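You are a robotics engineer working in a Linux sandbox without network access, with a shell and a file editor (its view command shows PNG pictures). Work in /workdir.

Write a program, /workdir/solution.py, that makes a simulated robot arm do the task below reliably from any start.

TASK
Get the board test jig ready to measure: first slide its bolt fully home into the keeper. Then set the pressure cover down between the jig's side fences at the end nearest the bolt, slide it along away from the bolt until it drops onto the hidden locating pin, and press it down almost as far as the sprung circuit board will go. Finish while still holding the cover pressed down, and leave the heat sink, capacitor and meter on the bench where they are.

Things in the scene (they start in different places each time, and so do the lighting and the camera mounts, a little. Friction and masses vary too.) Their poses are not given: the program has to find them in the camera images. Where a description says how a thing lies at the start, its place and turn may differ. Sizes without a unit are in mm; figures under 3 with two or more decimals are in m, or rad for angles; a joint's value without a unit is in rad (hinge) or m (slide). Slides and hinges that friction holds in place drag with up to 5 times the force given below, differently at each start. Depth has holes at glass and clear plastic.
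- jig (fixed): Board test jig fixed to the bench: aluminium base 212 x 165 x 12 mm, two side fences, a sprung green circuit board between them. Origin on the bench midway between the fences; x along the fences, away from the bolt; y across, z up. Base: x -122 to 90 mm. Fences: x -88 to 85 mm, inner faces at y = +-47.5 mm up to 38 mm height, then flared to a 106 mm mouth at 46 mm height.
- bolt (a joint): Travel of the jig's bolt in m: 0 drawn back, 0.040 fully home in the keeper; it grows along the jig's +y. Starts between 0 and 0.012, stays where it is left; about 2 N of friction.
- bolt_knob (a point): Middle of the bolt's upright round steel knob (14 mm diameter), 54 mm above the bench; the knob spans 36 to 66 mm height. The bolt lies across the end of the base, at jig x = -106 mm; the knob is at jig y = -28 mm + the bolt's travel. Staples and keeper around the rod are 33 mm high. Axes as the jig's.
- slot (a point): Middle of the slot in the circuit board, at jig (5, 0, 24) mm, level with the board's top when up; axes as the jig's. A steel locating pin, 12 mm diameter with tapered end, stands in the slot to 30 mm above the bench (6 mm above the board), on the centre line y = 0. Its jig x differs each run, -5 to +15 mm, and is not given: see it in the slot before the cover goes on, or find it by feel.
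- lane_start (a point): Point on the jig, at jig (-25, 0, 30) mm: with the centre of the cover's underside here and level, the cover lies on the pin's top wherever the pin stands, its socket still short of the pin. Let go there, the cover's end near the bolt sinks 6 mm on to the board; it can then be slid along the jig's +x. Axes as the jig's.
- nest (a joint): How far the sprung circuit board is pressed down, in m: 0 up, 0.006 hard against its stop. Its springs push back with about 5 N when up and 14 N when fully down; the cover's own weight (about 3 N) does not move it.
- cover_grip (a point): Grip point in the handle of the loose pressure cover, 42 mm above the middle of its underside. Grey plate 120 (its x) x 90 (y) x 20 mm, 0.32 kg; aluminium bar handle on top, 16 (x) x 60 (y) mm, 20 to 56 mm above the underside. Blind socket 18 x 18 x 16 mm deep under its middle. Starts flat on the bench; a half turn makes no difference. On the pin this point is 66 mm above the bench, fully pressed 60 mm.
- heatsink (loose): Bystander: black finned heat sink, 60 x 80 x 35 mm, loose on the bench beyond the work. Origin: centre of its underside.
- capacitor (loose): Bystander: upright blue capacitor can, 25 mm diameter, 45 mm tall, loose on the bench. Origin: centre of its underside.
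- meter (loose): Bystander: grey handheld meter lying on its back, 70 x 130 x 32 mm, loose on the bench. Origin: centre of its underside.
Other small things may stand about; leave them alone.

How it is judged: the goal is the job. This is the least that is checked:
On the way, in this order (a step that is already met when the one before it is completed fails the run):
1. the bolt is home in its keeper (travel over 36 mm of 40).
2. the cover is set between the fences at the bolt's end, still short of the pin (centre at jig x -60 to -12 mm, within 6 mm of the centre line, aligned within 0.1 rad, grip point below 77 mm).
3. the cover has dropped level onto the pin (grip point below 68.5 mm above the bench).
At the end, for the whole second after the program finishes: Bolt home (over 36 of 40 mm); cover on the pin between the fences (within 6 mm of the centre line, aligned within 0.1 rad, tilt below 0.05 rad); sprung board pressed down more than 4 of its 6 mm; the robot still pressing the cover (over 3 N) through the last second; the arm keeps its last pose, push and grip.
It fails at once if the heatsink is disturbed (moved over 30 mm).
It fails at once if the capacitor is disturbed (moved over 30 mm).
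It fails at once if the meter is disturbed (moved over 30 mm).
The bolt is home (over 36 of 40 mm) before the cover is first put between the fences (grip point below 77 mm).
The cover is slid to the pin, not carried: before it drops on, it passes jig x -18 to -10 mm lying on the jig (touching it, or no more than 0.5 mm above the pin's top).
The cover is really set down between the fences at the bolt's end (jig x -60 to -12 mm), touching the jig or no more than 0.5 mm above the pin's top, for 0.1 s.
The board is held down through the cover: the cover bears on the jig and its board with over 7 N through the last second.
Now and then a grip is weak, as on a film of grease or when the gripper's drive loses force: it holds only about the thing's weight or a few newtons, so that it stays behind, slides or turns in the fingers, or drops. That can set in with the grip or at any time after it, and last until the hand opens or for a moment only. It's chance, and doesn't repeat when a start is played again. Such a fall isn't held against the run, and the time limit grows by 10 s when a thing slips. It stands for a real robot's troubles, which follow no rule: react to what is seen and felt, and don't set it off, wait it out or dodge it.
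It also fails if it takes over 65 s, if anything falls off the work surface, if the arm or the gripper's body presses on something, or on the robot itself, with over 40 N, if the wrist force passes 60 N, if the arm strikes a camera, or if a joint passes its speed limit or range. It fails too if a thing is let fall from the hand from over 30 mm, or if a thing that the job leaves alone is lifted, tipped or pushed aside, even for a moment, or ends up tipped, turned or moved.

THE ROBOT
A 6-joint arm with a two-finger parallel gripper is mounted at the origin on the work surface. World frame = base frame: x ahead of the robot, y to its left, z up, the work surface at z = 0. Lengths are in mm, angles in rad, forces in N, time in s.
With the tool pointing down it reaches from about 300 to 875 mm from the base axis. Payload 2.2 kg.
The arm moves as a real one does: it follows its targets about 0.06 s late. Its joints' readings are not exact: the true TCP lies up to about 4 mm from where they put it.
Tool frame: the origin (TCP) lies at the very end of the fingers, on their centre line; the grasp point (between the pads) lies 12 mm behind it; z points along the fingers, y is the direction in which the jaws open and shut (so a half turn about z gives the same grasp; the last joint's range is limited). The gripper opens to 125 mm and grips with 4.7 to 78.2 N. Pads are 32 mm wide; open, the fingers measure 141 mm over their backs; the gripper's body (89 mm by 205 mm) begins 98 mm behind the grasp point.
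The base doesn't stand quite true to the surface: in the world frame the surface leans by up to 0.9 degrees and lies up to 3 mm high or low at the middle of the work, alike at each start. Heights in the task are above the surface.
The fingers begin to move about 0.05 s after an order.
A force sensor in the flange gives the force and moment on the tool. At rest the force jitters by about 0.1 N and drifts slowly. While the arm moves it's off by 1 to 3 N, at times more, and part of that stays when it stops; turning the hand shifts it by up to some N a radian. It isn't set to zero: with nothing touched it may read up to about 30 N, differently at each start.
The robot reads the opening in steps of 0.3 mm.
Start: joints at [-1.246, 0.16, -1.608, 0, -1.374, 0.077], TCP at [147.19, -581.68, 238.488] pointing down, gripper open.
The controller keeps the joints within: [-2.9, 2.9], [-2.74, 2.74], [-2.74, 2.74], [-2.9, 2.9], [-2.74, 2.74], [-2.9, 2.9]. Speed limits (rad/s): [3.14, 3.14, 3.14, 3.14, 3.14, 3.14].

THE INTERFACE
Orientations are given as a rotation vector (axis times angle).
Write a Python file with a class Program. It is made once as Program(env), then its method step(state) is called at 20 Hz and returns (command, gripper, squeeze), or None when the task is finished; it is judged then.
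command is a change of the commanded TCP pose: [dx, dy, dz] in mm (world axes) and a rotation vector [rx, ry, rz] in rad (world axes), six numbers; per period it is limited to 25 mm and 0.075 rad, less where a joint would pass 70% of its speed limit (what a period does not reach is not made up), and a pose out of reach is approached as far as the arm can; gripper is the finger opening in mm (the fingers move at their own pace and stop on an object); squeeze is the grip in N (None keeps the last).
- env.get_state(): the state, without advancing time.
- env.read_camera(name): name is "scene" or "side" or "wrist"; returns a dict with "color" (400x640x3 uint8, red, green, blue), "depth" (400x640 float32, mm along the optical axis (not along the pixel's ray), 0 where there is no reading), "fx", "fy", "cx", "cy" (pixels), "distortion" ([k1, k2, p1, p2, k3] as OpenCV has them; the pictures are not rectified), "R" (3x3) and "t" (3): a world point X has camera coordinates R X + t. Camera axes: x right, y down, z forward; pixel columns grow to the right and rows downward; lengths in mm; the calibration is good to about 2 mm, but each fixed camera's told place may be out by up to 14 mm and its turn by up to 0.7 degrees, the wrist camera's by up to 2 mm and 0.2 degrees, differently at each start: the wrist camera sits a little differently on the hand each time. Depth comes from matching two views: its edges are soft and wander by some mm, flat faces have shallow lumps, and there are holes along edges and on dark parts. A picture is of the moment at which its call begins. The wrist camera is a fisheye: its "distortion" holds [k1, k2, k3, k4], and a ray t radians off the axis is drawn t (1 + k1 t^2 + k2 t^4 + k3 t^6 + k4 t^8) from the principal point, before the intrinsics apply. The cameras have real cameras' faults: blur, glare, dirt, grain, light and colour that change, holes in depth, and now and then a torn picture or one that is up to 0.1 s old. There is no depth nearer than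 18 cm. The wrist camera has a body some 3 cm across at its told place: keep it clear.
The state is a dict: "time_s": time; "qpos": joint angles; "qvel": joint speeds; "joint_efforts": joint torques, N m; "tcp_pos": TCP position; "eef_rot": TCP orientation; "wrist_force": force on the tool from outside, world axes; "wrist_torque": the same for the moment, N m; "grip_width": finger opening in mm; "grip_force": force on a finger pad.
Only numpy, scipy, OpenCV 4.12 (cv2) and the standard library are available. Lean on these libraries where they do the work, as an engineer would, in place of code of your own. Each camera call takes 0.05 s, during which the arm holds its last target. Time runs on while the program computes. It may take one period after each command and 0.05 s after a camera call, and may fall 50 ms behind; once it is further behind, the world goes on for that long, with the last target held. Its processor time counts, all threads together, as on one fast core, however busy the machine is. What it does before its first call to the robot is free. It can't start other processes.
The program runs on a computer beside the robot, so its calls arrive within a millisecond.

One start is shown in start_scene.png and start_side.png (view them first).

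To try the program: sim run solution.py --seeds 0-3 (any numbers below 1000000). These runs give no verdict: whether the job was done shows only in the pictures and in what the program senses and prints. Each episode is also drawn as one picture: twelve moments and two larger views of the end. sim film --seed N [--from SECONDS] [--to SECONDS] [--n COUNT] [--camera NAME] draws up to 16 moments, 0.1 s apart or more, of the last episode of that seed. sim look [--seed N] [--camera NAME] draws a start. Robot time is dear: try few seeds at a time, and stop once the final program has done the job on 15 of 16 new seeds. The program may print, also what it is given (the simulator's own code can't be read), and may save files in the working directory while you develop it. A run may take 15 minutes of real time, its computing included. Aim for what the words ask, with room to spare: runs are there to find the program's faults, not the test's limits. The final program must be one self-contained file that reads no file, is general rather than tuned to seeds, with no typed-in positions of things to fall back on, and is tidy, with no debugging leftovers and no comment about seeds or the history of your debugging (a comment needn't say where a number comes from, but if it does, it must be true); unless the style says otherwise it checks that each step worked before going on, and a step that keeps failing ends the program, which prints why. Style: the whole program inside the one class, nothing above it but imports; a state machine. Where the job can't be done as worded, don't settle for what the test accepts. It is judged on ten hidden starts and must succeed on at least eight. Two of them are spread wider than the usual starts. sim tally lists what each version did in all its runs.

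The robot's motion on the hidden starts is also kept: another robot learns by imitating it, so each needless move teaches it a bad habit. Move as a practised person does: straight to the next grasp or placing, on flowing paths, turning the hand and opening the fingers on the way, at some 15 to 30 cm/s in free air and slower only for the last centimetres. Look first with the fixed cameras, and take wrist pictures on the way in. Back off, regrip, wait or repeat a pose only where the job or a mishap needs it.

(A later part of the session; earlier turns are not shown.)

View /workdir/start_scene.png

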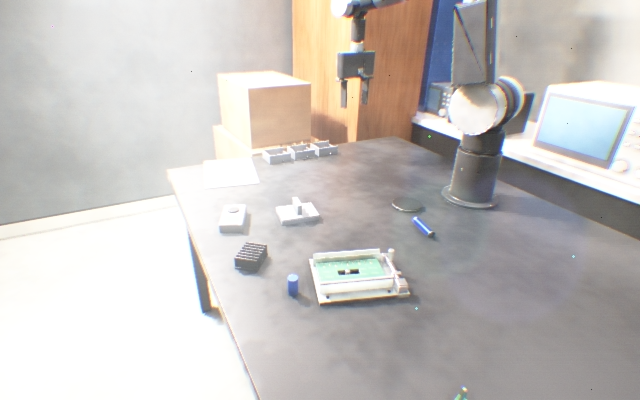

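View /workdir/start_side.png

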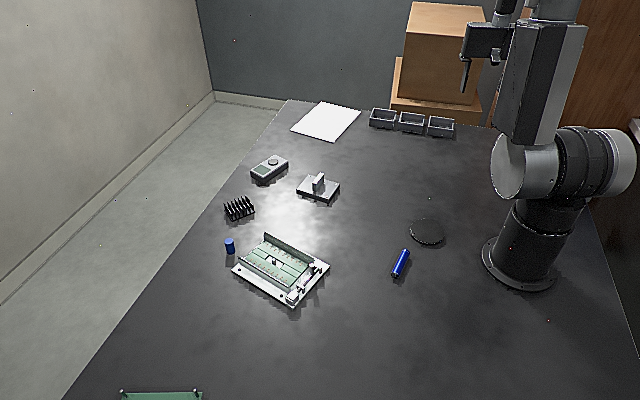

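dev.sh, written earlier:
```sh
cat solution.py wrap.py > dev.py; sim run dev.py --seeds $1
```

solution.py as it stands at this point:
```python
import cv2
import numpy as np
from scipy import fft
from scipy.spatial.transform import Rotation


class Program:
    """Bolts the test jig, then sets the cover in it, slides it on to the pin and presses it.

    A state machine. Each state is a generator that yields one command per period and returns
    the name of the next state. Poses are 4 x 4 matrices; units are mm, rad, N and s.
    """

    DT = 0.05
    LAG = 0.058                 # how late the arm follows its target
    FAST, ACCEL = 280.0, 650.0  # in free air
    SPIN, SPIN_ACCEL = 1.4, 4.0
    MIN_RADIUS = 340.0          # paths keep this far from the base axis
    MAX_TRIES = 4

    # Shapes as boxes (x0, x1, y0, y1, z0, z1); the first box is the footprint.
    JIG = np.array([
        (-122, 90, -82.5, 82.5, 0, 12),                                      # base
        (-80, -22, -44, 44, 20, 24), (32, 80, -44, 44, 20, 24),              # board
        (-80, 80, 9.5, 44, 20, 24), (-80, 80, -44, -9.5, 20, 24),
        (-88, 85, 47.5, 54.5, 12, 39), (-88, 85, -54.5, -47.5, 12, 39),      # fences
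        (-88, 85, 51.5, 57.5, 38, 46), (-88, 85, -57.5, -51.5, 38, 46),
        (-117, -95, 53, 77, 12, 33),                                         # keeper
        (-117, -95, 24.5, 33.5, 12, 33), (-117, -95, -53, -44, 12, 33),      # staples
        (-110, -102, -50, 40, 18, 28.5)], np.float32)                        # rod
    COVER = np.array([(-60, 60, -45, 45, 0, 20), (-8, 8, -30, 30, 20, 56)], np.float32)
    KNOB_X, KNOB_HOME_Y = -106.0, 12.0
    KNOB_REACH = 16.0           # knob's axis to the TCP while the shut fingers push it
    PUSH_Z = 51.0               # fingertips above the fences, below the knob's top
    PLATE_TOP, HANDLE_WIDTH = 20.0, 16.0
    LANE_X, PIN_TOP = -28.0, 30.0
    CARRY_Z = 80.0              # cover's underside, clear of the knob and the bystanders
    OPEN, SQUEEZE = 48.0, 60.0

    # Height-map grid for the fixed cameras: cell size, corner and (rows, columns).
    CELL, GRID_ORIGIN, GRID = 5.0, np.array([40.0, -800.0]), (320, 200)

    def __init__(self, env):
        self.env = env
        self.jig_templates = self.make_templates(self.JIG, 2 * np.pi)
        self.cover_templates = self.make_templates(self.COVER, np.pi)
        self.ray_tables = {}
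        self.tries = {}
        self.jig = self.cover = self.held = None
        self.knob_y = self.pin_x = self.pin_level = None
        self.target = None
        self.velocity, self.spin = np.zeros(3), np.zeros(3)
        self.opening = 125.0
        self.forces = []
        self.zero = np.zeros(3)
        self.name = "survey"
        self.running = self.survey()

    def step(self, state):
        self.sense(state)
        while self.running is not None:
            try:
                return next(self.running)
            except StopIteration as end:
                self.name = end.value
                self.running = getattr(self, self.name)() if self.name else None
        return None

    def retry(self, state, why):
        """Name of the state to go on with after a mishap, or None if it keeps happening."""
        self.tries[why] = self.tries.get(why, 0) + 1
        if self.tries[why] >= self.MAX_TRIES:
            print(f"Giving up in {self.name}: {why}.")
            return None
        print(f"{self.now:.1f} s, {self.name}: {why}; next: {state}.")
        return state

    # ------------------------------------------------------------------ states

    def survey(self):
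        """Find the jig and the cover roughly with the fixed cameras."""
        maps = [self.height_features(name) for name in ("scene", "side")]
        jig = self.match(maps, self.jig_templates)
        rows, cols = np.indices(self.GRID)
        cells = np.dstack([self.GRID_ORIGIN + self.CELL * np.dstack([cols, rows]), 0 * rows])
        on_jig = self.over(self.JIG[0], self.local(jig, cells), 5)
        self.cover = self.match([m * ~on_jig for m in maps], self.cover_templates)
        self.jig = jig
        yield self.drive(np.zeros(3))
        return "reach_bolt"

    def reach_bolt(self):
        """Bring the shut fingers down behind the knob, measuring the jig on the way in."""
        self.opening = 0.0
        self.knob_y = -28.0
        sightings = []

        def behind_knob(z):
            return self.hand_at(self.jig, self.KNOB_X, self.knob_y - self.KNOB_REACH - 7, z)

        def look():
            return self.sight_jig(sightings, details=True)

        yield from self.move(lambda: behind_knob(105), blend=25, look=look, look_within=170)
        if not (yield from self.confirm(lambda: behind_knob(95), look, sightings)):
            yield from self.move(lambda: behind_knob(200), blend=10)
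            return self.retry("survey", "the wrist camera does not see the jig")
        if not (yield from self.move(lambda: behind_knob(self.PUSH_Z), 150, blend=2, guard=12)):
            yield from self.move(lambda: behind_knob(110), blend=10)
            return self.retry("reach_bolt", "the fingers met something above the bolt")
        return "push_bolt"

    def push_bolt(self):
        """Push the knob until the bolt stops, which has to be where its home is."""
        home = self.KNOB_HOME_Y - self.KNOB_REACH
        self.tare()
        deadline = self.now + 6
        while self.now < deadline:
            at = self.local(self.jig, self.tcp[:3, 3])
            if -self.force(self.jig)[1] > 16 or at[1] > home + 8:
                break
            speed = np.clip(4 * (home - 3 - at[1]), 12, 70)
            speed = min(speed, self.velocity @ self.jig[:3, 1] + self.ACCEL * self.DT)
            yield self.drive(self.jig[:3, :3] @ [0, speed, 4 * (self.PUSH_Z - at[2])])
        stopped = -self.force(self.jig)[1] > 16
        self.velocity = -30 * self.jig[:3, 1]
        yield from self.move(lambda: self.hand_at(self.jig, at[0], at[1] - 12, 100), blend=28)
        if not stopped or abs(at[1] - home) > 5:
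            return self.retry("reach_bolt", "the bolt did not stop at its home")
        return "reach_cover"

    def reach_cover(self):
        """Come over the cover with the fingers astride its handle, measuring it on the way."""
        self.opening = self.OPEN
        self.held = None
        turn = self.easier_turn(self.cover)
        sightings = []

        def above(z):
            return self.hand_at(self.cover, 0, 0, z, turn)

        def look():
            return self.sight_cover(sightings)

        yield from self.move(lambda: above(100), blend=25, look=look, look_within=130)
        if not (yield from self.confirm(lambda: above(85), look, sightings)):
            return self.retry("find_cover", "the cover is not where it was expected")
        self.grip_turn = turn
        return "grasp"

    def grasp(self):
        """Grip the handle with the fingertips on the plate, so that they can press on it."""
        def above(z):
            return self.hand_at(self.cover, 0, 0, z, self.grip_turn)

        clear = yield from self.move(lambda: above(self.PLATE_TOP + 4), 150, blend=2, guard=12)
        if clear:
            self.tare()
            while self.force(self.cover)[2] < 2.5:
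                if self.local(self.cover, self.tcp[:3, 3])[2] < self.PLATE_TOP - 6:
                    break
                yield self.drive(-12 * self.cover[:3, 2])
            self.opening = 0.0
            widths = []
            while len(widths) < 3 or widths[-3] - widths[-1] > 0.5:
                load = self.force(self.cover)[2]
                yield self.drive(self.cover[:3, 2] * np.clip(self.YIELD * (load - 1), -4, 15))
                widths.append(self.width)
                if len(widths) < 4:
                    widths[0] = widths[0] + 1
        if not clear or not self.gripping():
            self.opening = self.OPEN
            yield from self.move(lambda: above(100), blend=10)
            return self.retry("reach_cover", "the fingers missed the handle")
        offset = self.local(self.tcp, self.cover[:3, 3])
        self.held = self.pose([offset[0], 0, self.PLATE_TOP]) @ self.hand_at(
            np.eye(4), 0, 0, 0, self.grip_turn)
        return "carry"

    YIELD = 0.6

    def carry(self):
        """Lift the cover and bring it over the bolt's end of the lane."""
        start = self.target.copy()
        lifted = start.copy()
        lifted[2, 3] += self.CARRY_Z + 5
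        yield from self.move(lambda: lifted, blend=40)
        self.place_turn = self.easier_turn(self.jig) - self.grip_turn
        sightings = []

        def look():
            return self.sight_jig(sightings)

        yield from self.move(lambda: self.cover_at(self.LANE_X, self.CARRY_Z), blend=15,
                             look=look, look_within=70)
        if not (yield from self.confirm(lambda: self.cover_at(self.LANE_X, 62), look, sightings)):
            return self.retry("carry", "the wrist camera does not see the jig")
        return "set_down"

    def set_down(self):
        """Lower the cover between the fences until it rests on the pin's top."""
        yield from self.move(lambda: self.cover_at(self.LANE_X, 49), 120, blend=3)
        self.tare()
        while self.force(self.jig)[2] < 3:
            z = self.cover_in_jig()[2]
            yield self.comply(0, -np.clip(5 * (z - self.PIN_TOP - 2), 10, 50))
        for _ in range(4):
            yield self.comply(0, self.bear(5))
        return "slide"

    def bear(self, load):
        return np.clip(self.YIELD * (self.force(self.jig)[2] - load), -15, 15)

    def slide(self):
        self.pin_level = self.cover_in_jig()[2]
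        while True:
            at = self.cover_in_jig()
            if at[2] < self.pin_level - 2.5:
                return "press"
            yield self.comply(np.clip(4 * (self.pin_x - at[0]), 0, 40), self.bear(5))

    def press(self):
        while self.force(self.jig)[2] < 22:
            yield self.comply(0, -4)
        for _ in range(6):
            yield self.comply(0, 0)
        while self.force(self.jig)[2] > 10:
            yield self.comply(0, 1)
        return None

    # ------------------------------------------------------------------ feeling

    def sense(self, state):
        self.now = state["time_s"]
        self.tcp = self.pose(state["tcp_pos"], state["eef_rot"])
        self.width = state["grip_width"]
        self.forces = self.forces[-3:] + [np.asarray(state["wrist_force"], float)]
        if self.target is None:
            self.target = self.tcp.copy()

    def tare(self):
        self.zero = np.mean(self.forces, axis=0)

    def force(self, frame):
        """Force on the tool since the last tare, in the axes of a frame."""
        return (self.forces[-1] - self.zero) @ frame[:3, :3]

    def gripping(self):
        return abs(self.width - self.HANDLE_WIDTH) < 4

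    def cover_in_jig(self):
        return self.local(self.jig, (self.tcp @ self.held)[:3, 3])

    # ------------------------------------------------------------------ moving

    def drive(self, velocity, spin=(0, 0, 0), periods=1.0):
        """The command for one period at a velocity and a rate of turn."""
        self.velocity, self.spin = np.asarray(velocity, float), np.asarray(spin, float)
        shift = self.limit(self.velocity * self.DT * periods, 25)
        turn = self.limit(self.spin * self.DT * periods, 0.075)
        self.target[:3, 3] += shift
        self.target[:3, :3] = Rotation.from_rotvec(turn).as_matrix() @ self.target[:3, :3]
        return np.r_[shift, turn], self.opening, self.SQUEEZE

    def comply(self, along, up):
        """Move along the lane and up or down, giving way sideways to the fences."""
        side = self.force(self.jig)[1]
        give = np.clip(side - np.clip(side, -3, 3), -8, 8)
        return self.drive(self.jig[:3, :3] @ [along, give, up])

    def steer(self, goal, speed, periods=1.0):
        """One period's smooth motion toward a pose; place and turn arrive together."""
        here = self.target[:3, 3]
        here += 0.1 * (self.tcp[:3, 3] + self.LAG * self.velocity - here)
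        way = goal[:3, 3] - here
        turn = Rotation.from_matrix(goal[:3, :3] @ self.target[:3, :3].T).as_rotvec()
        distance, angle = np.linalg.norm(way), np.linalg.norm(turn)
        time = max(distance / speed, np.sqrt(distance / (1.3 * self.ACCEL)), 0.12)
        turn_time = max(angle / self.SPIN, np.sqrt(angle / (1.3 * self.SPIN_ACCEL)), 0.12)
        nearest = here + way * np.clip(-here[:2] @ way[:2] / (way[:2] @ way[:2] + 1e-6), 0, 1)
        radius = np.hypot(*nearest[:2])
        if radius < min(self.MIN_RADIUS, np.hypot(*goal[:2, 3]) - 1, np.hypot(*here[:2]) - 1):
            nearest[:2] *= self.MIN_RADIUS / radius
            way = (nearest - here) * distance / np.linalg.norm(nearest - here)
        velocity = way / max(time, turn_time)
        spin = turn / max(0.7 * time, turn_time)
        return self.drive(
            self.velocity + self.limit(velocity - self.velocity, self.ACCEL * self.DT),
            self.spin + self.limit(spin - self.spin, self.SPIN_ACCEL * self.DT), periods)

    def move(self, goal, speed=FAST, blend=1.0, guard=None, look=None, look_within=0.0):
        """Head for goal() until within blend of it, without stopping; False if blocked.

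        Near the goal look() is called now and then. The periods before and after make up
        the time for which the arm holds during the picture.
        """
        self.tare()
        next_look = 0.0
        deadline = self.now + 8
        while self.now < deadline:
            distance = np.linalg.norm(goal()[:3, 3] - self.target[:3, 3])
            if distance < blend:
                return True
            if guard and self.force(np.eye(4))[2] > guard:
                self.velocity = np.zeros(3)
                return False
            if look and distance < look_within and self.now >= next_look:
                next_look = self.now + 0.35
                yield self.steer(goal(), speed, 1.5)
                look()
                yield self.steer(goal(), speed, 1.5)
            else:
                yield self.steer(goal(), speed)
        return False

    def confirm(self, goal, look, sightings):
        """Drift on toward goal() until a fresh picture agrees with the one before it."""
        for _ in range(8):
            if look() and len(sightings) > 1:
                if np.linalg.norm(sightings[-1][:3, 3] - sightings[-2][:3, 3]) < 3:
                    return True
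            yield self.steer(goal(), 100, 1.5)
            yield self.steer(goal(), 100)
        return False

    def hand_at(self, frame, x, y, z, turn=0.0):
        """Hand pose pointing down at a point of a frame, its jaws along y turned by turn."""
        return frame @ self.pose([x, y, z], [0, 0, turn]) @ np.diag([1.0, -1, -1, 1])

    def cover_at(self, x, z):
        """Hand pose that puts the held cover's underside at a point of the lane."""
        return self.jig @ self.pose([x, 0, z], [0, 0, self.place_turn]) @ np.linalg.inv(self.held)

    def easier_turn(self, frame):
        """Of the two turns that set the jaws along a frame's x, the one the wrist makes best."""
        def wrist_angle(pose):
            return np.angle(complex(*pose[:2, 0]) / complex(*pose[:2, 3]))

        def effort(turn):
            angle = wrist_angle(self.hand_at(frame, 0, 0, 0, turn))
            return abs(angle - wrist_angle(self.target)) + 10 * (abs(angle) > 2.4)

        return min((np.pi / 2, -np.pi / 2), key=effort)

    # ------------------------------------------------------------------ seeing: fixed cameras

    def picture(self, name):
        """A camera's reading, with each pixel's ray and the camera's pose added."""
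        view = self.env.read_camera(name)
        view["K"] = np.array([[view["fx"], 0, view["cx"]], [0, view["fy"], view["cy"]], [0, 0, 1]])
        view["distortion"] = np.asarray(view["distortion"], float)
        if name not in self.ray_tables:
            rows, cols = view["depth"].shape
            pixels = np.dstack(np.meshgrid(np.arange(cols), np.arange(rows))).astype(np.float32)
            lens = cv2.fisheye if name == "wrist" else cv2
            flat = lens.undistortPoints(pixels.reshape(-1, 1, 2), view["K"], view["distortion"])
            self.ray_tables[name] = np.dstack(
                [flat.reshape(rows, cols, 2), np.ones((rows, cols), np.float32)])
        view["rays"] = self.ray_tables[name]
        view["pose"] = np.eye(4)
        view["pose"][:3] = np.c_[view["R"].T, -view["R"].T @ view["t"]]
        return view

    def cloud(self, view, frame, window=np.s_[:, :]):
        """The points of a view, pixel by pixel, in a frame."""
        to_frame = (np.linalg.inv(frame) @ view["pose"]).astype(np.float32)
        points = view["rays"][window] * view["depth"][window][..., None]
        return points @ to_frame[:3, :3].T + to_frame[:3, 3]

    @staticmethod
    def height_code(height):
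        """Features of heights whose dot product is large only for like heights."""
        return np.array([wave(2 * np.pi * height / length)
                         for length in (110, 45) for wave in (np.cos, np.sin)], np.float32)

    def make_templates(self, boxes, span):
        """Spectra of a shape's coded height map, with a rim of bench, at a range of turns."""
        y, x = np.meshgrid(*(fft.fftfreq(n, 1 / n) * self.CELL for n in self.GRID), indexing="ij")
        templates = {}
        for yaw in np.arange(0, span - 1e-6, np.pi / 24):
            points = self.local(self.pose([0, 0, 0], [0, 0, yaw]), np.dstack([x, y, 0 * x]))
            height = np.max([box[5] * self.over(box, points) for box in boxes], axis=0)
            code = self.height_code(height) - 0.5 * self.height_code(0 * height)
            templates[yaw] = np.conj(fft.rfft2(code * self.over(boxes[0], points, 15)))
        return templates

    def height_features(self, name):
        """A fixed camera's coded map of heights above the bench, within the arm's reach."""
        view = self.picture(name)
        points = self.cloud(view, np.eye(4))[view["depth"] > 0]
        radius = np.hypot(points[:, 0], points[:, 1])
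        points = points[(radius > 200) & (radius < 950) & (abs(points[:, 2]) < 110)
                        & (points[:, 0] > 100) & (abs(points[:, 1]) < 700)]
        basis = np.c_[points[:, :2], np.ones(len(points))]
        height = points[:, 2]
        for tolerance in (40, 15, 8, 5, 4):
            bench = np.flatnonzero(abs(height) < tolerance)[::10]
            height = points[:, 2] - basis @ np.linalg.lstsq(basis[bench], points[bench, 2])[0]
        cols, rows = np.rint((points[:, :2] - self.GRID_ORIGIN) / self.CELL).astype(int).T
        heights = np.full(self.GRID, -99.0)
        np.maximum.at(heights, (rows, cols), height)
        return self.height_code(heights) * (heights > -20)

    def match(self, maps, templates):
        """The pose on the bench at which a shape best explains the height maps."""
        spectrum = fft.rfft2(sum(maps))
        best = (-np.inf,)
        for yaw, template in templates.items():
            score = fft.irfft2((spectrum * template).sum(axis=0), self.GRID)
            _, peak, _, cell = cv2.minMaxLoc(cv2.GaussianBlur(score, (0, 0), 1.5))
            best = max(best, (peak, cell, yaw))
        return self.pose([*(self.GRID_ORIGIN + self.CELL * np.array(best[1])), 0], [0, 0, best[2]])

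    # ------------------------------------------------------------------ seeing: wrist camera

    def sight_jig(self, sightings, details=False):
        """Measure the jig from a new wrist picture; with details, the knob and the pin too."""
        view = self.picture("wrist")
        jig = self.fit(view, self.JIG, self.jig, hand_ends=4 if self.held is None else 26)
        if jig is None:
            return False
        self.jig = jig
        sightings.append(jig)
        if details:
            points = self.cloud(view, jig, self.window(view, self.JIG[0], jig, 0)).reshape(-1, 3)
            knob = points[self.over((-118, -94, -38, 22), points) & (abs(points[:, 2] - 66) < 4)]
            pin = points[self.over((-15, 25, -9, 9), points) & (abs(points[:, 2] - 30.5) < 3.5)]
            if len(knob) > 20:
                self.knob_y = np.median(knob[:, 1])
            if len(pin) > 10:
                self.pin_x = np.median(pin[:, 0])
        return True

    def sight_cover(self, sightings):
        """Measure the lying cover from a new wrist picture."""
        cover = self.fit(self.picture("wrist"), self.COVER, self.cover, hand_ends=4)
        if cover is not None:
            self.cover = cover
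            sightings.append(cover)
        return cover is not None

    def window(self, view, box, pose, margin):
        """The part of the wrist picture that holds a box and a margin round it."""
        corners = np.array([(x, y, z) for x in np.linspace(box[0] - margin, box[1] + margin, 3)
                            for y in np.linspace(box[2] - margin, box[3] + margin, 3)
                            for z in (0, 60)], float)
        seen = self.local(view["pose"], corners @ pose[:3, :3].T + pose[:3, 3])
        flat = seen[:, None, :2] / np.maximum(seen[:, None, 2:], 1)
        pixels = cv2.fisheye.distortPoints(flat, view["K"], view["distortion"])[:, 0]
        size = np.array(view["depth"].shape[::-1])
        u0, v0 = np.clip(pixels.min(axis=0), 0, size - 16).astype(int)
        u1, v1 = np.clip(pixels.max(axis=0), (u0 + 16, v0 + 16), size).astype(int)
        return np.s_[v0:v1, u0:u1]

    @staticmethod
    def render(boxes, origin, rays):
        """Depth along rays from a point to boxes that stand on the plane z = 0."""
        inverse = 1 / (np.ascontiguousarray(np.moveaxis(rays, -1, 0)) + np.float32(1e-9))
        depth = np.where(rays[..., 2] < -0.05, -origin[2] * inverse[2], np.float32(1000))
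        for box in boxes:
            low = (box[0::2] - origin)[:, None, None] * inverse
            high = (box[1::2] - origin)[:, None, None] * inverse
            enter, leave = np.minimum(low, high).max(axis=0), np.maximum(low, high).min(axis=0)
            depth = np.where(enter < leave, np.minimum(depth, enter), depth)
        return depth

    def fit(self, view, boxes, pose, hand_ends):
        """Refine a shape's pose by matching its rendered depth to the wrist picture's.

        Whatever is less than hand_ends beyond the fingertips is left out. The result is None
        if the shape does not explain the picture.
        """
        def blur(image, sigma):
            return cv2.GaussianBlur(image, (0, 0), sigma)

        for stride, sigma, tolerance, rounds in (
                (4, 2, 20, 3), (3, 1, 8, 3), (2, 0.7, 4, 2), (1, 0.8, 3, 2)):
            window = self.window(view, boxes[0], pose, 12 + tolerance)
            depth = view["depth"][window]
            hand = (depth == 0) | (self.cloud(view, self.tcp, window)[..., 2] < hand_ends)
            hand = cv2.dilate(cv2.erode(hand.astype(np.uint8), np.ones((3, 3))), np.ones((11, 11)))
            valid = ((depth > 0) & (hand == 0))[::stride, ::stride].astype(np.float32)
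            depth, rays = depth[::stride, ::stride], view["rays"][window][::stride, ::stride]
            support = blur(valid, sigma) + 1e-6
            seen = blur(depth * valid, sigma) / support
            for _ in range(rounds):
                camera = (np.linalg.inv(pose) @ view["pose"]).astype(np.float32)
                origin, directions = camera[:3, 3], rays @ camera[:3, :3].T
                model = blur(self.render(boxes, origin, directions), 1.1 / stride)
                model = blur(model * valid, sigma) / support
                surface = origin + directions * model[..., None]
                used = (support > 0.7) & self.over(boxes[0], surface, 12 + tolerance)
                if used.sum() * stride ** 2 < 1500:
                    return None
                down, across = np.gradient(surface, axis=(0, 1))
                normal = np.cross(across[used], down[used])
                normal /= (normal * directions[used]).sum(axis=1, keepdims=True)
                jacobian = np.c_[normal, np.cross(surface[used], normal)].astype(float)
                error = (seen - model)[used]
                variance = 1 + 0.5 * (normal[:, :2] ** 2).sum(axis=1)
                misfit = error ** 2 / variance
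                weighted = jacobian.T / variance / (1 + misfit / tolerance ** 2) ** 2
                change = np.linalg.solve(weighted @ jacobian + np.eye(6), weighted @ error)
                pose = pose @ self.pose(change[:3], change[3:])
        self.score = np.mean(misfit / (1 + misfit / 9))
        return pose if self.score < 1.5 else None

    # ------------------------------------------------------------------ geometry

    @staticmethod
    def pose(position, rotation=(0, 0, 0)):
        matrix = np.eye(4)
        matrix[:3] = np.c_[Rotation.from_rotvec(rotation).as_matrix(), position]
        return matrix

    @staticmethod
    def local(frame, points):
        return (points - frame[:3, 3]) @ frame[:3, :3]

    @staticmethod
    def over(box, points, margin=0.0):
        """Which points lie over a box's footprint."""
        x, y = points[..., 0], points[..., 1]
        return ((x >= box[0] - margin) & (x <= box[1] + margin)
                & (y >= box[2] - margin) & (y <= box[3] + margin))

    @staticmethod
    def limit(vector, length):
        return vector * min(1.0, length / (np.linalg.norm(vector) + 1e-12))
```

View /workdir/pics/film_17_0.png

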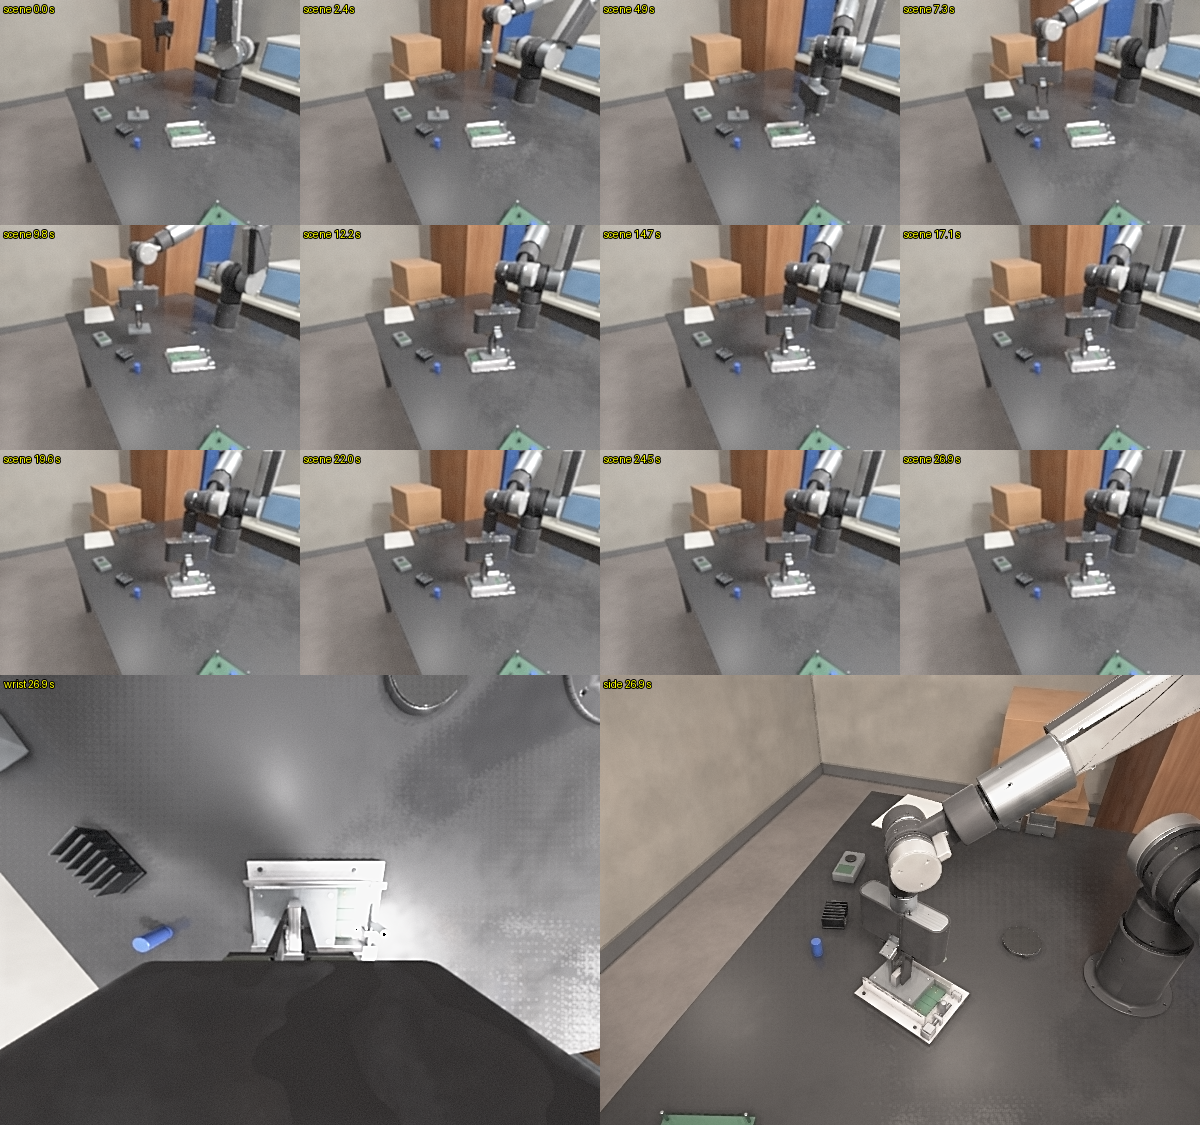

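```bash
cd /workdir; cat > ed.py <<'E'
s=open('solution.py').read()
def between(a,b,new):
    global s
    i=s.index(a); j=s.index(b,i); s=s[:i]+new+s[j:]
def rep(a,b):
    global s
    assert s.count(a)==1,a
    s=s.replace(a,b)
between("    KNOB_REACH =","    # Height-map grid",'''    KNOB_REACH = 15.0           # knob's axis to the TCP while the shut fingers push it
    PUSH_Z = 51.0               # fingertips above the fences, below the knob's top
    PLATE_TOP, HANDLE_WIDTH = 20.0, 16.0
    LANE_X, PIN_TOP = -28.0, 30.0
    PIN_RANGE = (-5.0, 15.0)
    CARRY_Z = 80.0              # cover's underside, clear of the knob and the bystanders
    SLIDE_LOAD = 7.0            # keeps the cover lying on the pin's top
    PRESS_DEPTH = 11.4          # from the pin's top: 6 to the board, then most of its 6
    OPEN, SQUEEZE = 40.0, 60.0

''')
rep('''        self.jig = self.cover = self.held = None
        self.knob_y = self.pin_x = self.pin_level = None
''','''        self.jig = self.cover = None    # in the world
        self.held = None                # the cover in the tool frame, while it is gripped
        self.grip_turn = self.place_turn = 0.0
        self.knob_y = self.pin_x = self.pin_level = None
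        self.bolted = False
        self.on_bench = True            # whether the cover is known to lie flat on the bench
        self.slipped = False
''')
rep("        self.jig = jig\n        yield self.drive(np.zeros(3))\n        return \"reach_bolt\"",
'''        self.on_bench = True
        if not self.bolted:
            self.jig = jig
        yield self.drive(np.zeros(3))
        return "reach_cover" if self.bolted else "reach_bolt"''')
between("    def reach_bolt(","    # ------------------------------------------------------------------ feeling",'''    def reach_bolt(self):
        """Bring the shut fingers down behind the knob, measuring the jig on the way in."""
        self.opening = 0.0
        self.knob_y = self.KNOB_HOME_Y - 40
        sightings = []

        def behind_knob(z):
            return self.hand_at(self.jig, self.KNOB_X, self.knob_y - self.KNOB_REACH - 8, z)

        def look():
            return self.sight_jig(self.picture("wrist"), sightings)

        yield from self.move(lambda: behind_knob(105), blend=25, look=look)
        if not (yield from self.confirm(lambda: behind_knob(90), look, sightings)):
            yield from self.move(lambda: behind_knob(200), blend=3)
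            return self.retry("survey", "the wrist camera does not see the jig")
        if not (yield from self.move(lambda: behind_knob(self.PUSH_Z), 150, blend=3, guard=12)):
            yield from self.move(lambda: behind_knob(110), blend=10)
            return self.retry("reach_bolt", "the fingers met something above the bolt")
        return "push_bolt"

    def push_bolt(self):
        """Push the knob until the bolt stops, which has to be where its home is."""
        home = self.KNOB_HOME_Y - self.KNOB_REACH
        self.tare()
        track = []
        for _ in self.periods(5):
            x, y, z = self.local(self.jig, self.tcp[:3, 3])
            track.append(y)
            push = -self.force(self.jig)[1]
            stalled = len(track) > 3 and y - track[-4] < 0.4
            self.bolted = stalled and push > 6 and abs(y - home) < 5
            if self.bolted or push > 28 or y > home + 8:
                break
            speed = np.clip(5 * (home - y), 25, 80)
            yield self.ease(self.jig[:3, :3] @ [0, speed, 2 * (self.PUSH_Z - z)])
        for _ in range(2):
            yield self.drive(-60 * self.jig[:3, 1])
        yield from self.move(lambda: self.hand_at(self.jig, x, y - 8, 100), blend=30)
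        if not self.bolted:
            return self.retry("reach_bolt", "the bolt did not stop at its home")
        return "reach_cover"

    def reach_cover(self):
        """Come over the cover with the fingers astride its handle, measuring it on the way."""
        self.opening = self.OPEN
        self.grip_turn = self.easier_turn(self.cover)
        sightings = []

        def look():
            return self.sight_cover(sightings)

        x, y, z = self.local(self.cover, self.tcp[:3, 3])
        hover = min(z, 85) if np.hypot(x, y) < 12 else 85
        if np.hypot(x, y) >= 12:
            yield from self.move(lambda: self.over_handle(100), blend=25, look=look)
        if not (yield from self.confirm(lambda: self.over_handle(hover), look, sightings)):
            return self.retry("find_cover", "the cover is not where it was expected")
        return "grasp"

    def grasp(self):
        """Grip the handle with the fingertips on the plate, so that they can press on it."""
        up = self.cover[:3, 2]
        touched = False
        if (yield from self.move(lambda: self.over_handle(self.PLATE_TOP + 2), 150, 5, guard=12)):
            self.tare()
            for _ in self.periods(1.5):
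                height = self.local(self.cover, self.tcp[:3, 3])[2] - self.PLATE_TOP
                touched = height < 4 and self.force(self.cover)[2] > 4
                if touched or height < -10:
                    break
                yield self.ease(-20 * up)
        if touched:
            self.opening = 0.0
            for period in self.periods(1.2):
                yield self.drive(15 * up * (period < 2))
                if self.gripping() and self.grip_force > 0.8 * self.SQUEEZE:
                    break
        if not (touched and self.gripping()):
            self.opening = self.OPEN
            yield from self.move(lambda: self.over_handle(100), blend=10)
            return self.retry("reach_cover", "the fingers missed the handle")
        along_handle = self.local(self.tcp, self.cover[:3, 3])[0]
        self.held = self.hand_at(np.eye(4), along_handle, 0, self.PLATE_TOP, self.grip_turn)
        self.slipped = False
        return "lift"

    def lift(self):
        """Raise the cover a little and see that it has come along."""
        raised = self.target.copy()
        raised[2, 3] += 55
        yield from self.move(lambda: raised, 160, blend=32)
        self.sight_held(self.picture("wrist"))
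        if self.dropped():
            return self.retry("find_cover", "the cover fell from the fingers")
        if self.slipped:
            return self.retry("put_down", "the cover slipped in the fingers")
        return "carry"

    def carry(self):
        """Bring the cover over the bolt's end of the lane, measuring the jig past it."""
        self.place_turn = self.easier_turn(self.jig) - self.grip_turn
        sightings = []

        def look():
            view = self.picture("wrist")
            return self.sight_held(view) and self.sight_jig(view, sightings)

        yield from self.move(lambda: self.in_lane(self.CARRY_Z), blend=15, look=look)
        seen = yield from self.confirm(lambda: self.in_lane(65), look, sightings)
        if self.dropped():
            return self.retry("find_cover", "the cover fell from the fingers")
        if self.slipped:
            self.cover = self.in_lane(self.PIN_TOP) @ self.held
            self.on_bench = False
            return self.retry("put_down", "the cover slipped in the fingers")
        if not seen:
            return self.retry("carry", "the jig cannot be measured past the cover")
        return "set_down"

    def set_down(self):
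        """Lower the cover between the fences until it rests on the pin's top."""
        yield from self.move(lambda: self.in_lane(self.PIN_TOP), 80, blend=19, guard=12)
        self.tare()
        for _ in self.periods(3):
            height = self.cover_in_jig()[2] - self.PIN_TOP
            if self.force(self.jig)[2] > (4 if height < 4 else 9) or height < -5:
                break
            yield self.comply(0, -np.clip(6 * height, 16, 70))
        if self.dropped():
            return self.retry("find_cover", "the cover fell from the fingers")
        if not -5 <= height < 4:
            yield from self.move(lambda: self.in_lane(self.CARRY_Z), blend=20)
            return self.retry("carry", "the cover did not come to rest on the pin")
        for _ in range(3):
            yield self.comply(0, self.bear())
        return "slide"

    def slide(self):
        """Slide the cover, lightly loaded, to the pin seen; if need be feel on for it."""
        first, last = self.PIN_RANGE
        stops = [last + 5, first - 5]
        if self.pin_x is not None:
            stops.insert(0, self.pin_x)
        self.pin_level = self.cover_in_jig()[2]
        for stop in stops:
            top_speed = 55 if stop == self.pin_x else 10
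            waited = 0.0
            for _ in self.periods(5):
                x, _, z = self.cover_in_jig()
                load = self.force(self.jig)
                if x < first - 10:
                    self.pin_level = z
                elif z < self.pin_level - 2:
                    return "press"
                if self.dropped():
                    return self.retry("find_cover", "the cover fell from the fingers")
                waited += self.DT * (abs(stop - x) < 1.5)
                if waited > 0.8 or abs(load[0]) > 20:
                    break
                ahead = x + self.LAG * self.velocity @ self.jig[:3, 0]
                yield self.comply(np.clip(6 * (stop - ahead), -top_speed, top_speed), self.bear())
        yield from self.move(lambda: self.in_lane(self.CARRY_Z), blend=20)
        return self.retry("carry", "the cover did not drop on to the pin")

    def press(self):
        """Press the board to just short of its stop, and see that it stays there."""
        steady = 0
        for _ in self.periods(5):
            x, _, z = self.cover_in_jig()
            left = z - (self.pin_level - self.PRESS_DEPTH)
            along, _, load = self.force(self.jig)
            if self.dropped():
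                return self.retry("find_cover", "the cover fell from the fingers")
            if load > 28:
                break
            steady = steady + 1 if left < 0.2 and load > 9 else 0
            if steady > 4:
                print(f"Done: pressed {self.pin_level - z:.1f} mm below the pin's top, "
                      f"with {load:.0f} N.")
                return None
            yield self.comply(self.give(along), 0 if steady else -np.clip(5 * left, 3, 25))
        upward = self.pose([0, 0, 45]) @ self.target
        yield from self.move(lambda: upward, 100, blend=10)
        return self.retry("carry", "the cover would not go down")

    def put_down(self):
        """Rest a slipping cover on the place in self.cover and let go, to grip it afresh."""
        height = self.local(self.cover, (self.tcp @ self.held)[:3, 3])[2]
        goal = self.cover @ self.pose([0, 0, np.clip(height, 0, 5)]) @ np.linalg.inv(self.held)
        if (yield from self.move(lambda: goal, 100, blend=3, guard=8)):
            self.tare()
            for _ in self.periods(2):
                height = self.local(self.cover, (self.tcp @ self.held)[:3, 3])[2]
                if self.force(self.cover)[2] > 4 or height < -3:
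                    break
                yield self.ease(-25 * self.cover[:3, 2])
        self.held = None
        self.opening = self.OPEN
        for period in self.periods(0.3):
            yield self.drive(40 * self.cover[:3, 2] * (period > 1))
        return "reach_cover"

    def find_cover(self):
        """Look down on where the cover was last known to be, and find it however it leans."""
        spot = (self.cover if self.held is None else self.last_held_at)[:3, 3]
        self.held = None
        self.opening = self.OPEN
        yaw = np.arctan2(self.target[1, 0], self.target[0, 0])
        lookout = self.hand_at(self.pose([*spot[:2], 0], [0, 0, yaw]), -30, 0, 140)
        yield from self.move(lambda: lookout, blend=5)
        for _ in range(3):
            view = self.picture("wrist")
            for guess in self.plate_guesses(view):
                cover = self.fit(view, self.COVER, guess, 4, loose=True)
                if cover is not None:
                    self.cover, self.on_bench = cover, False
                    return "reach_cover"
            yield self.steer(lookout, self.FAST)
        return self.retry("survey", "no upright cover is to be seen")

''')
rep('''        self.width = state["grip_width"]
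''','''        self.width, self.grip_force = state["grip_width"], state["grip_force"]
''')
rep('''            self.target = self.tcp.copy()
''','''            self.target = self.tcp.copy()
        if self.held is not None and not self.dropped():
            self.last_held_at = self.tcp @ self.held

    def periods(self, seconds):
        """Counts periods until so much time has passed."""
        deadline, count = self.now + seconds, 0
        while self.now < deadline:
            yield count
            count += 1
''')
rep("        self.grip_turn = self.place_turn = 0.0\n","        self.last_held_at = None\n        self.grip_turn = self.place_turn = 0.0\n")
rep('''    def cover_in_jig(self):''','''    def dropped(self):
        return self.held is not None and self.width < self.HANDLE_WIDTH - 6

    def cover_in_jig(self):''')
between("    def drive(","    def hand_at(",'''    def drive(self, velocity, spin=(0, 0, 0)):
        """The command for one period at a velocity and a rate of turn."""
        self.velocity, self.spin = np.asarray(velocity, float), np.asarray(spin, float)
        shift, turn = self.velocity * self.DT, self.spin * self.DT
        self.target[:3, 3] += shift
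        self.target[:3, :3] = Rotation.from_rotvec(turn).as_matrix() @ self.target[:3, :3]
        return np.r_[shift, turn], self.opening, self.SQUEEZE

    def ease(self, velocity, spin=(0, 0, 0)):
        """Like drive, but with the acceleration limited."""
        change, most = velocity - self.velocity, self.ACCEL * self.DT
        return self.drive(
            self.velocity + np.r_[self.limit(change[:2], most), self.limit(change[2:], most)],
            self.spin + self.limit(spin - self.spin, self.SPIN_ACCEL * self.DT))

    @staticmethod
    def give(force):
        """The speed at which to give way to a force."""
        return np.clip(2 * (force - np.clip(force, -3, 3)), -15, 15)

    def bear(self):
        """The upward speed that keeps the sliding load on the cover."""
        excess = self.force(self.jig)[2] - self.SLIDE_LOAD
        return np.clip(excess * (0.4 if excess > 0 else 1.5), -12, 8)

    def comply(self, along, up):
        """Move along the lane and up or down, giving way sideways to the fences."""
        return self.ease(self.jig[:3, :3] @ [along, self.give(self.force(self.jig)[1]), up])

    def steer(self, goal, speed):
        """One period's smooth motion toward a pose, coming down no sooner than it arrives."""
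        def duration(length, top_speed, accel):
            return max(length / top_speed, np.sqrt(length / (1.3 * accel)), 0.12)

        here = self.target[:3, 3]
        here += 0.06 * (self.tcp[:3, 3] + self.LAG * self.velocity - here)
        way, rise = goal[:2, 3] - here[:2], goal[2, 3] - here[2]
        turn = Rotation.from_matrix(goal[:3, :3] @ self.target[:3, :3].T).as_rotvec()
        distance = np.linalg.norm(way)
        nearest = here[:2] + way * np.clip(-here[:2] @ way / (distance ** 2 + 1e-6), 0, 1)
        radius = np.linalg.norm(nearest)
        if radius < min(self.MIN_RADIUS, np.hypot(*goal[:2, 3]), np.hypot(*here[:2])) - 1:
            way = nearest * self.MIN_RADIUS / radius - here[:2]
            way *= distance / np.linalg.norm(way)
        turn_time = duration(np.linalg.norm(turn), self.SPIN, self.SPIN_ACCEL)
        way_time = max(duration(distance, speed, self.ACCEL), turn_time)
        rise_time = max(duration(abs(rise), speed, self.ACCEL), way_time * (rise < 0))
        return self.ease(np.r_[way / way_time, rise / rise_time],
                         turn / max(turn_time, 0.7 * way_time))

    def move(self, goal, speed=FAST, blend=1.0, guard=None, look=None):
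        """Head for goal() until within blend of it, without stopping.

        look() is called once, near the goal. The result is False if the cover falls or an
        upward force passes guard.
        """
        self.tare()
        for _ in self.periods(8):
            distance = np.linalg.norm(goal()[:3, 3] - self.target[:3, 3])
            if self.dropped():
                break
            if guard and self.force(np.eye(4))[2] > guard:
                self.velocity = np.zeros(3)
                break
            if look and distance < blend + 40:
                look()
                look = None
            elif distance < blend:
                return True
            yield self.steer(goal(), speed)
        return False

    def confirm(self, goal, look, sightings):
        """Go on toward goal() until a fresh picture agrees with the one before it."""
        for _ in range(7):
            if self.dropped() or (self.held is not None and self.slipped):
                break
            if look() and len(sightings) > 1:
                if np.linalg.norm(sightings[-1][:3, 3] - sightings[-2][:3, 3]) < 2.5:
                    return True
            for _ in range(2):
                yield self.steer(goal(), 100)
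        return False

''')
between("    def cover_at(","    # ------------------------------------------------------------------ seeing: fixed",'''    def over_handle(self, z):
        """Hand pose astride the cover's handle, the fingertips z above its underside."""
        return self.hand_at(self.cover, 0, 0, z, self.grip_turn)

    def in_lane(self, z):
        """Hand pose that puts the held cover's underside at height z at the lane's start."""
        place = self.pose([self.LANE_X, 0, z], [0, 0, self.place_turn])
        return self.jig @ place @ np.linalg.inv(self.held)

    def easier_turn(self, frame):
        """Of the two turns that set the jaws along a frame's x, the nearer that the wrist can."""
        def effort(turn):
            hand = self.hand_at(frame, 0, 0, 0, turn)
            heading = complex(*hand[:2, 0])
            beyond_wrist = abs(np.angle(heading / complex(*hand[:2, 3]))) > 2.4
            return beyond_wrist, abs(np.angle(heading / complex(*self.target[:2, 0])))

        return min((np.pi / 2, -np.pi / 2), key=effort)

''')
between("    def sight_jig(","    def window(",'''    def sight_jig(self, view, sightings):
        """Measure the jig in a wrist picture and, with the hand empty, its knob and pin."""
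        jig = self.fit(view, self.JIG, self.jig, 4 if self.held is None else self.held[2, 3] + 6)
        if jig is None:
            return False
        self.jig = jig
        sightings.append(jig)
        if self.held is None:
            points = self.cloud(view, jig, self.window(view, self.JIG[0], jig, 0)).reshape(-1, 3)
            knob = points[self.over((-118, -94, -38, 22), points) & (abs(points[:, 2] - 66) < 4)]
            pin = points[self.over((-15, 25, -9, 9), points) & (abs(points[:, 2] - 30.5) < 3.5)]
            if len(knob) > 20:
                self.knob_y = float(np.median(knob[:, 1]))
            if len(pin) > 10:
                self.pin_x = float(np.median(pin[:, 0]))
        return True

    def sight_cover(self, sightings):
        """Measure the lying cover in a new wrist picture."""
        cover = self.fit(self.picture("wrist"), self.COVER, self.cover, 4, not self.on_bench)
        if cover is not None:
            self.cover = cover
            sightings.append(cover)
        return cover is not None

    def sight_held(self, view):
        """Measure the cover in the hand, and note it if it has moved there."""
        cover = self.fit(view, self.COVER, self.tcp @ self.held, -6, loose=True)
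        if cover is None:
            return False
        held = np.linalg.inv(self.tcp) @ cover
        shift = np.linalg.inv(self.held) @ held
        if (np.linalg.norm(shift[1:3, 3]) > 4
                or Rotation.from_matrix(shift[:3, :3]).magnitude() > 0.05):
            self.held, self.slipped = held, True
        return True

    def plate_guesses(self, view):
        """Cover poses for the raised, smooth faces in a picture that are about its size."""
        valid = (view["depth"] > 0).astype(np.float32)
        support = cv2.GaussianBlur(valid, (0, 0), 1.5) + 1e-6
        depth = cv2.GaussianBlur(view["depth"], (0, 0), 1.5) / support
        points = self.cloud(dict(view, depth=depth), np.eye(4))
        normals = np.cross(*np.gradient(points, axis=(0, 1)))
        smooth = abs(normals[..., 2]) > 0.7 * np.linalg.norm(normals, axis=2)
        raised = (points[..., 2] > self.jig[2, 3] + 11) & (points[..., 2] < 110)
        _, labels, stats, _ = cv2.connectedComponentsWithStats(
            (smooth & raised & (support > 0.5)).astype(np.uint8), connectivity=4)
        guesses = []
        for label in np.flatnonzero(stats[1:, cv2.CC_STAT_AREA] > 800) + 1:
            face = points[labels == label].astype(float)
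            normal = np.linalg.eigh(np.cov(face.T))[1][:, 0]
            lean = Rotation.align_vectors([normal * np.sign(normal[2])], [[0, 0, 1]])[0]
            plane = self.pose(face.mean(axis=0), lean.as_rotvec())
            centre, size, angle = cv2.minAreaRect(self.local(plane, face)[:, :2].astype(np.float32))
            yaw = np.radians(angle + 90 * (size[1] > size[0]))
            mismatch = np.hypot(max(size) - 114, min(size) - 84)
            if mismatch < 30:
                guesses.append(
                    (mismatch, plane @ self.pose([*centre, -self.PLATE_TOP], [0, 0, yaw])))
        return [pose for _, pose in sorted(guesses, key=lambda guess: guess[0])]

''')
between("    @staticmethod\n    def render(","        def blur(",'''    @staticmethod
    def render(boxes, origin, rays, bench=True):
        """Depth along rays from a point to boxes, with or without a bench at z = 0."""
        inverse = 1 / (np.ascontiguousarray(np.moveaxis(rays, -1, 0)) + np.float32(1e-9))
        depth = np.where(bench & (rays[..., 2] < -0.05), -origin[2] * inverse[2], np.float32(1000))
        for box in boxes:
            low = (box[0::2] - origin)[:, None, None] * inverse
            high = (box[1::2] - origin)[:, None, None] * inverse
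            enter, leave = np.minimum(low, high).max(axis=0), np.maximum(low, high).min(axis=0)
            depth = np.where(enter < leave, np.minimum(depth, enter), depth)
        return depth

    def fit(self, view, boxes, pose, hand_ends, loose=False):
        """Refine a shape's pose by matching its rendered depth to the wrist picture's.

        The shape stands on the bench or, if loose, is anywhere in front of the jig and bench.
        Whatever is less than hand_ends beyond the fingertips is left out. The result is None
        if the shape does not explain the picture.
        """
        def seen_from(frame):
            camera = (np.linalg.inv(frame) @ view["pose"]).astype(np.float32)
            return camera[:3, 3], rays @ camera[:3, :3].T

''')
rep('''            for _ in range(rounds):
                camera = (np.linalg.inv(pose) @ view["pose"]).astype(np.float32)
                origin, directions = camera[:3, 3], rays @ camera[:3, :3].T
                model = blur(self.render(boxes, origin, directions), 1.1 / stride)
                model = blur(model * valid, sigma) / support
                surface = origin + directions * model[..., None]
                used = (support > 0.7) & self.over(boxes[0], surface, 12 + tolerance)
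''','''            backdrop = self.render(self.JIG, *seen_from(self.jig)) if loose else np.float32(1000)
            for _ in range(rounds):
                origin, directions = seen_from(pose)
                shape = self.render(boxes, origin, directions, bench=not loose)
                model = blur(np.minimum(shape, backdrop), 1.1 / stride)
                model = blur(model * valid, sigma) / support
                surface = origin + directions * model[..., None]
                if loose:
                    used = blur((shape < backdrop).astype(np.float32), sigma) > 0.05
                else:
                    used = self.over(boxes[0], surface, 12 + tolerance)
                used &= support > 0.7
''')
open('solution.py','w').write(s)
E
python3 ed.py; cat > off.py <<'E'
import pickle,numpy as np,time,glob
from scipy.spatial.transform import Rotation as Ro
from solution import Program
np.set_printoptions(suppress=True,precision=2,linewidth=200)
def show(T): return None if T is None else np.r_[T[:3,3],Ro.from_matrix(T[:3,:3]).as_euler('xyz',degrees=True)]
class Env:
    def read_camera(s,n): return dict(s.v)
e=Env(); p=Program(e)
if __name__=='__main__':
 for q in pickle.load(open('data/r485_200.pkl','rb'))['PICS']:
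    e.v=q['view']; p.tcp=q['tcp']; p.jig=q['jig']
    if q['state']=='carry':
        v=p.picture('wrist')
        for dz,rx in ((0,0),(-10,0),(-25,0),(15,0),(25,0),(10,.2),(0,-.3)):
            t=time.time(); c=p.fit(v,p.COVER,p.tcp@q['held']@p.pose([0,0,dz],[rx,0,0]),-6,True)
            print(dz,rx,c is not None and show(np.linalg.inv(p.tcp@q['held'])@c),p.score,time.time()-t)
    if q['state']=='reach_cover':
        v=p.picture('wrist'); t=time.time(); G=p.plate_guesses(v); t=time.time()-t
        print(show(q['cover']),t,[(show(g),show(p.fit(v,p.COVER,g,4,True)),p.score) for g in G])
E
python3 off.py
```

```text
[620.  -80.    0.    0.    0.  157.5] 0.04130816459655762 [(array([630.35, -85.95,   2.71,  -0.32,  -0.11, 157.53]), array([627.86, -85.83,   2.74,  -0.32,   0.11, 157.42]), np.float32(0.28351903)), (array([ 819.94, -207.36,   12.31,    6.45,   -0.2 ,   93.63]), None, np.float32(5.5225463))]
[627.87 -85.87   2.73  -0.29   0.14 157.44] 0.022295713424682617 [(array([628.82, -85.07,   2.13,  -0.09,   0.06, 158.22]), array([628.64, -85.77,   2.17,  -0.13,   0.16, 157.82]), np.float32(0.21088994)), (array([ 819.07, -205.47,   12.76,    5.17,    1.07,   94.19]), None, np.float32(5.7987137))]
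[628.62 -85.73   2.15  -0.18   0.15 157.73] 0.021002531051635742 [(array([629.58, -85.28,   1.96,  -0.1 ,   0.11, 157.69]), array([628.33, -85.78,   1.96,  -0.15,   0.08, 157.4 ]), np.float32(0.22870861)), (array([ 818.96, -204.7 ,   12.79,    5.18,    1.26,   95.66]), None, np.float32(4.9828615))]
0 0 [ 0.25 -0.55 -0.21 -0.06  0.03  0.16] 0.19002914 0.019069194793701172
-10 0 [ 0.25 -0.53 -0.22 -0.05  0.03  0.16] 0.18939053 0.019984722137451172
-25 0 [ 0.24 -0.54 -0.21 -0.06  0.03  0.16] 0.186535 0.018182992935180664
15 0 [ 0.25 -0.54 -0.21 -0.06  0.03  0.16] 0.18785734 0.01884150505065918
25 0 [ 0.24 -0.54 -0.21 -0.06  0.03  0.16] 0.1886892 0.01885390281677246
10 0.2 [ 0.25 -0.54 -0.22 -0.05  0.03  0.15] 0.19422938 0.016902446746826172
0 -0.3 [ 0.24 -0.54 -0.21 -0.07  0.03  0.16] 0.19119743 0.017661333084106445
0 0 [ 0.12 -0.43 -0.24 -0.04  0.01  0.12] 0.18314345 0.021448850631713867
-10 0 [ 0.13 -0.43 -0.24 -0.04  0.01  0.13] 0.18252322 0.02000284194946289
-25 0 [ 0.11 -0.44 -0.24 -0.05  0.01  0.12] 0.18282256 0.02078104019165039
15 0 [ 0.12 -0.43 -0.24 -0.04  0.01  0.12] 0.18311332 0.022404909133911133
25 0 [ 0.11 -0.43 -0.24 -0.05  0.01  0.13] 0.18354547 0.020273208618164062
10 0.2 [ 0.12 -0.43 -0.24 -0.05  0.01  0.13] 0.18286921 0.019872665405273438
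0 -0.3 [ 0.13 -0.43 -0.24 -0.05  0.01  0.14] 0.18236336 0.018850088119506836
```

```bash
cd /workdir; python3 - <<'E'
s=open('solution.py').read()
s=s.replace('''        view = self.env.read_camera(name)
''','''        state = self.env.get_state()
        self.tcp = self.pose(state["tcp_pos"], state["eef_rot"])
        view = self.env.read_camera(name)
''')
open('solution.py','w').write(s)
E
rm data/r*; sh dev.sh 1-4
```

```text
seed 1: ran (13.3 s)
  peaks (forces smoothed over 0.04 s; joint_speed as a share of its limit): {'wrist_N': 14.39, 'joint_speed': 0.26}
  printed:
    Done: pressed 11.4 mm below the pin's top, with 13 N.
    595_-75  survey@0.0 reach_bolt@0.1 push_bolt@2.9 reach_cover@4.1 grasp@6.0 lift@7.2 carry@7.4 set_down@9.2 slide@10.4 press@11.0 None@12.0
    end [-5.2 -0.  18.4] pin -4.886821746826172 29.75206186361635 F [-3.   0.5 12.6]
seed 2: ran (14.75 s)
  peaks (forces smoothed over 0.04 s; joint_speed as a share of its limit): {'wrist_N': 17.37, 'joint_speed': 0.37}
  printed:
    Done: pressed 11.5 mm below the pin's top, with 13 N.
    660_205  survey@0.0 reach_bolt@0.1 push_bolt@4.0 reach_cover@5.2 grasp@7.1 lift@8.3 carry@8.6 set_down@10.6 slide@11.6 press@12.3 None@13.4
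    end [ 7.5  1.6 19.1] pin 7.931018829345703 30.669944041353663 F [-3.5 -1.  13.3]
seed 3: ran (12.6 s)
  peaks (forces smoothed over 0.04 s; joint_speed as a share of its limit): {'wrist_N': 13.57, 'joint_speed': 0.5}
  printed:
    Done: pressed 11.4 mm below the pin's top, with 13 N.
    615_-120  survey@0.0 reach_bolt@0.1 push_bolt@2.9 reach_cover@4.1 grasp@5.5 lift@6.7 carry@7.0 set_down@8.6 slide@9.6 press@10.2 None@11.3
    end [-2.1 -1.6 19.1] pin -3.467885971069336 30.465497101838075 F [-3.3 -0.5 13.4]
seed 4: ran (15.15 s)
  peaks (forces smoothed over 0.04 s; joint_speed as a share of its limit): {'wrist_N': 17.21, 'joint_speed': 0.24}
  printed:
    Done: pressed 11.3 mm below the pin's top, with 14 N.
    630_275  survey@0.0 reach_bolt@0.1 push_bolt@4.2 reach_cover@5.5 grasp@7.7 lift@8.7 carry@8.9 set_down@11.2 slide@12.1 press@12.8 None@13.8
    end [ 4.6  0.1 22.2] pin 5.942155838012695 33.5553073154922 F [-3.2 -1.2 13.6]
seed 1 drawn, picture: /workdir/pics/film_21_1.png
seed 2 drawn, picture: /workdir/pics/film_21_2.png
seed 3 drawn, picture: /workdir/pics/film_21_3.png
seed 4 drawn, picture: /workdir/pics/film_21_4.png
4 run
```

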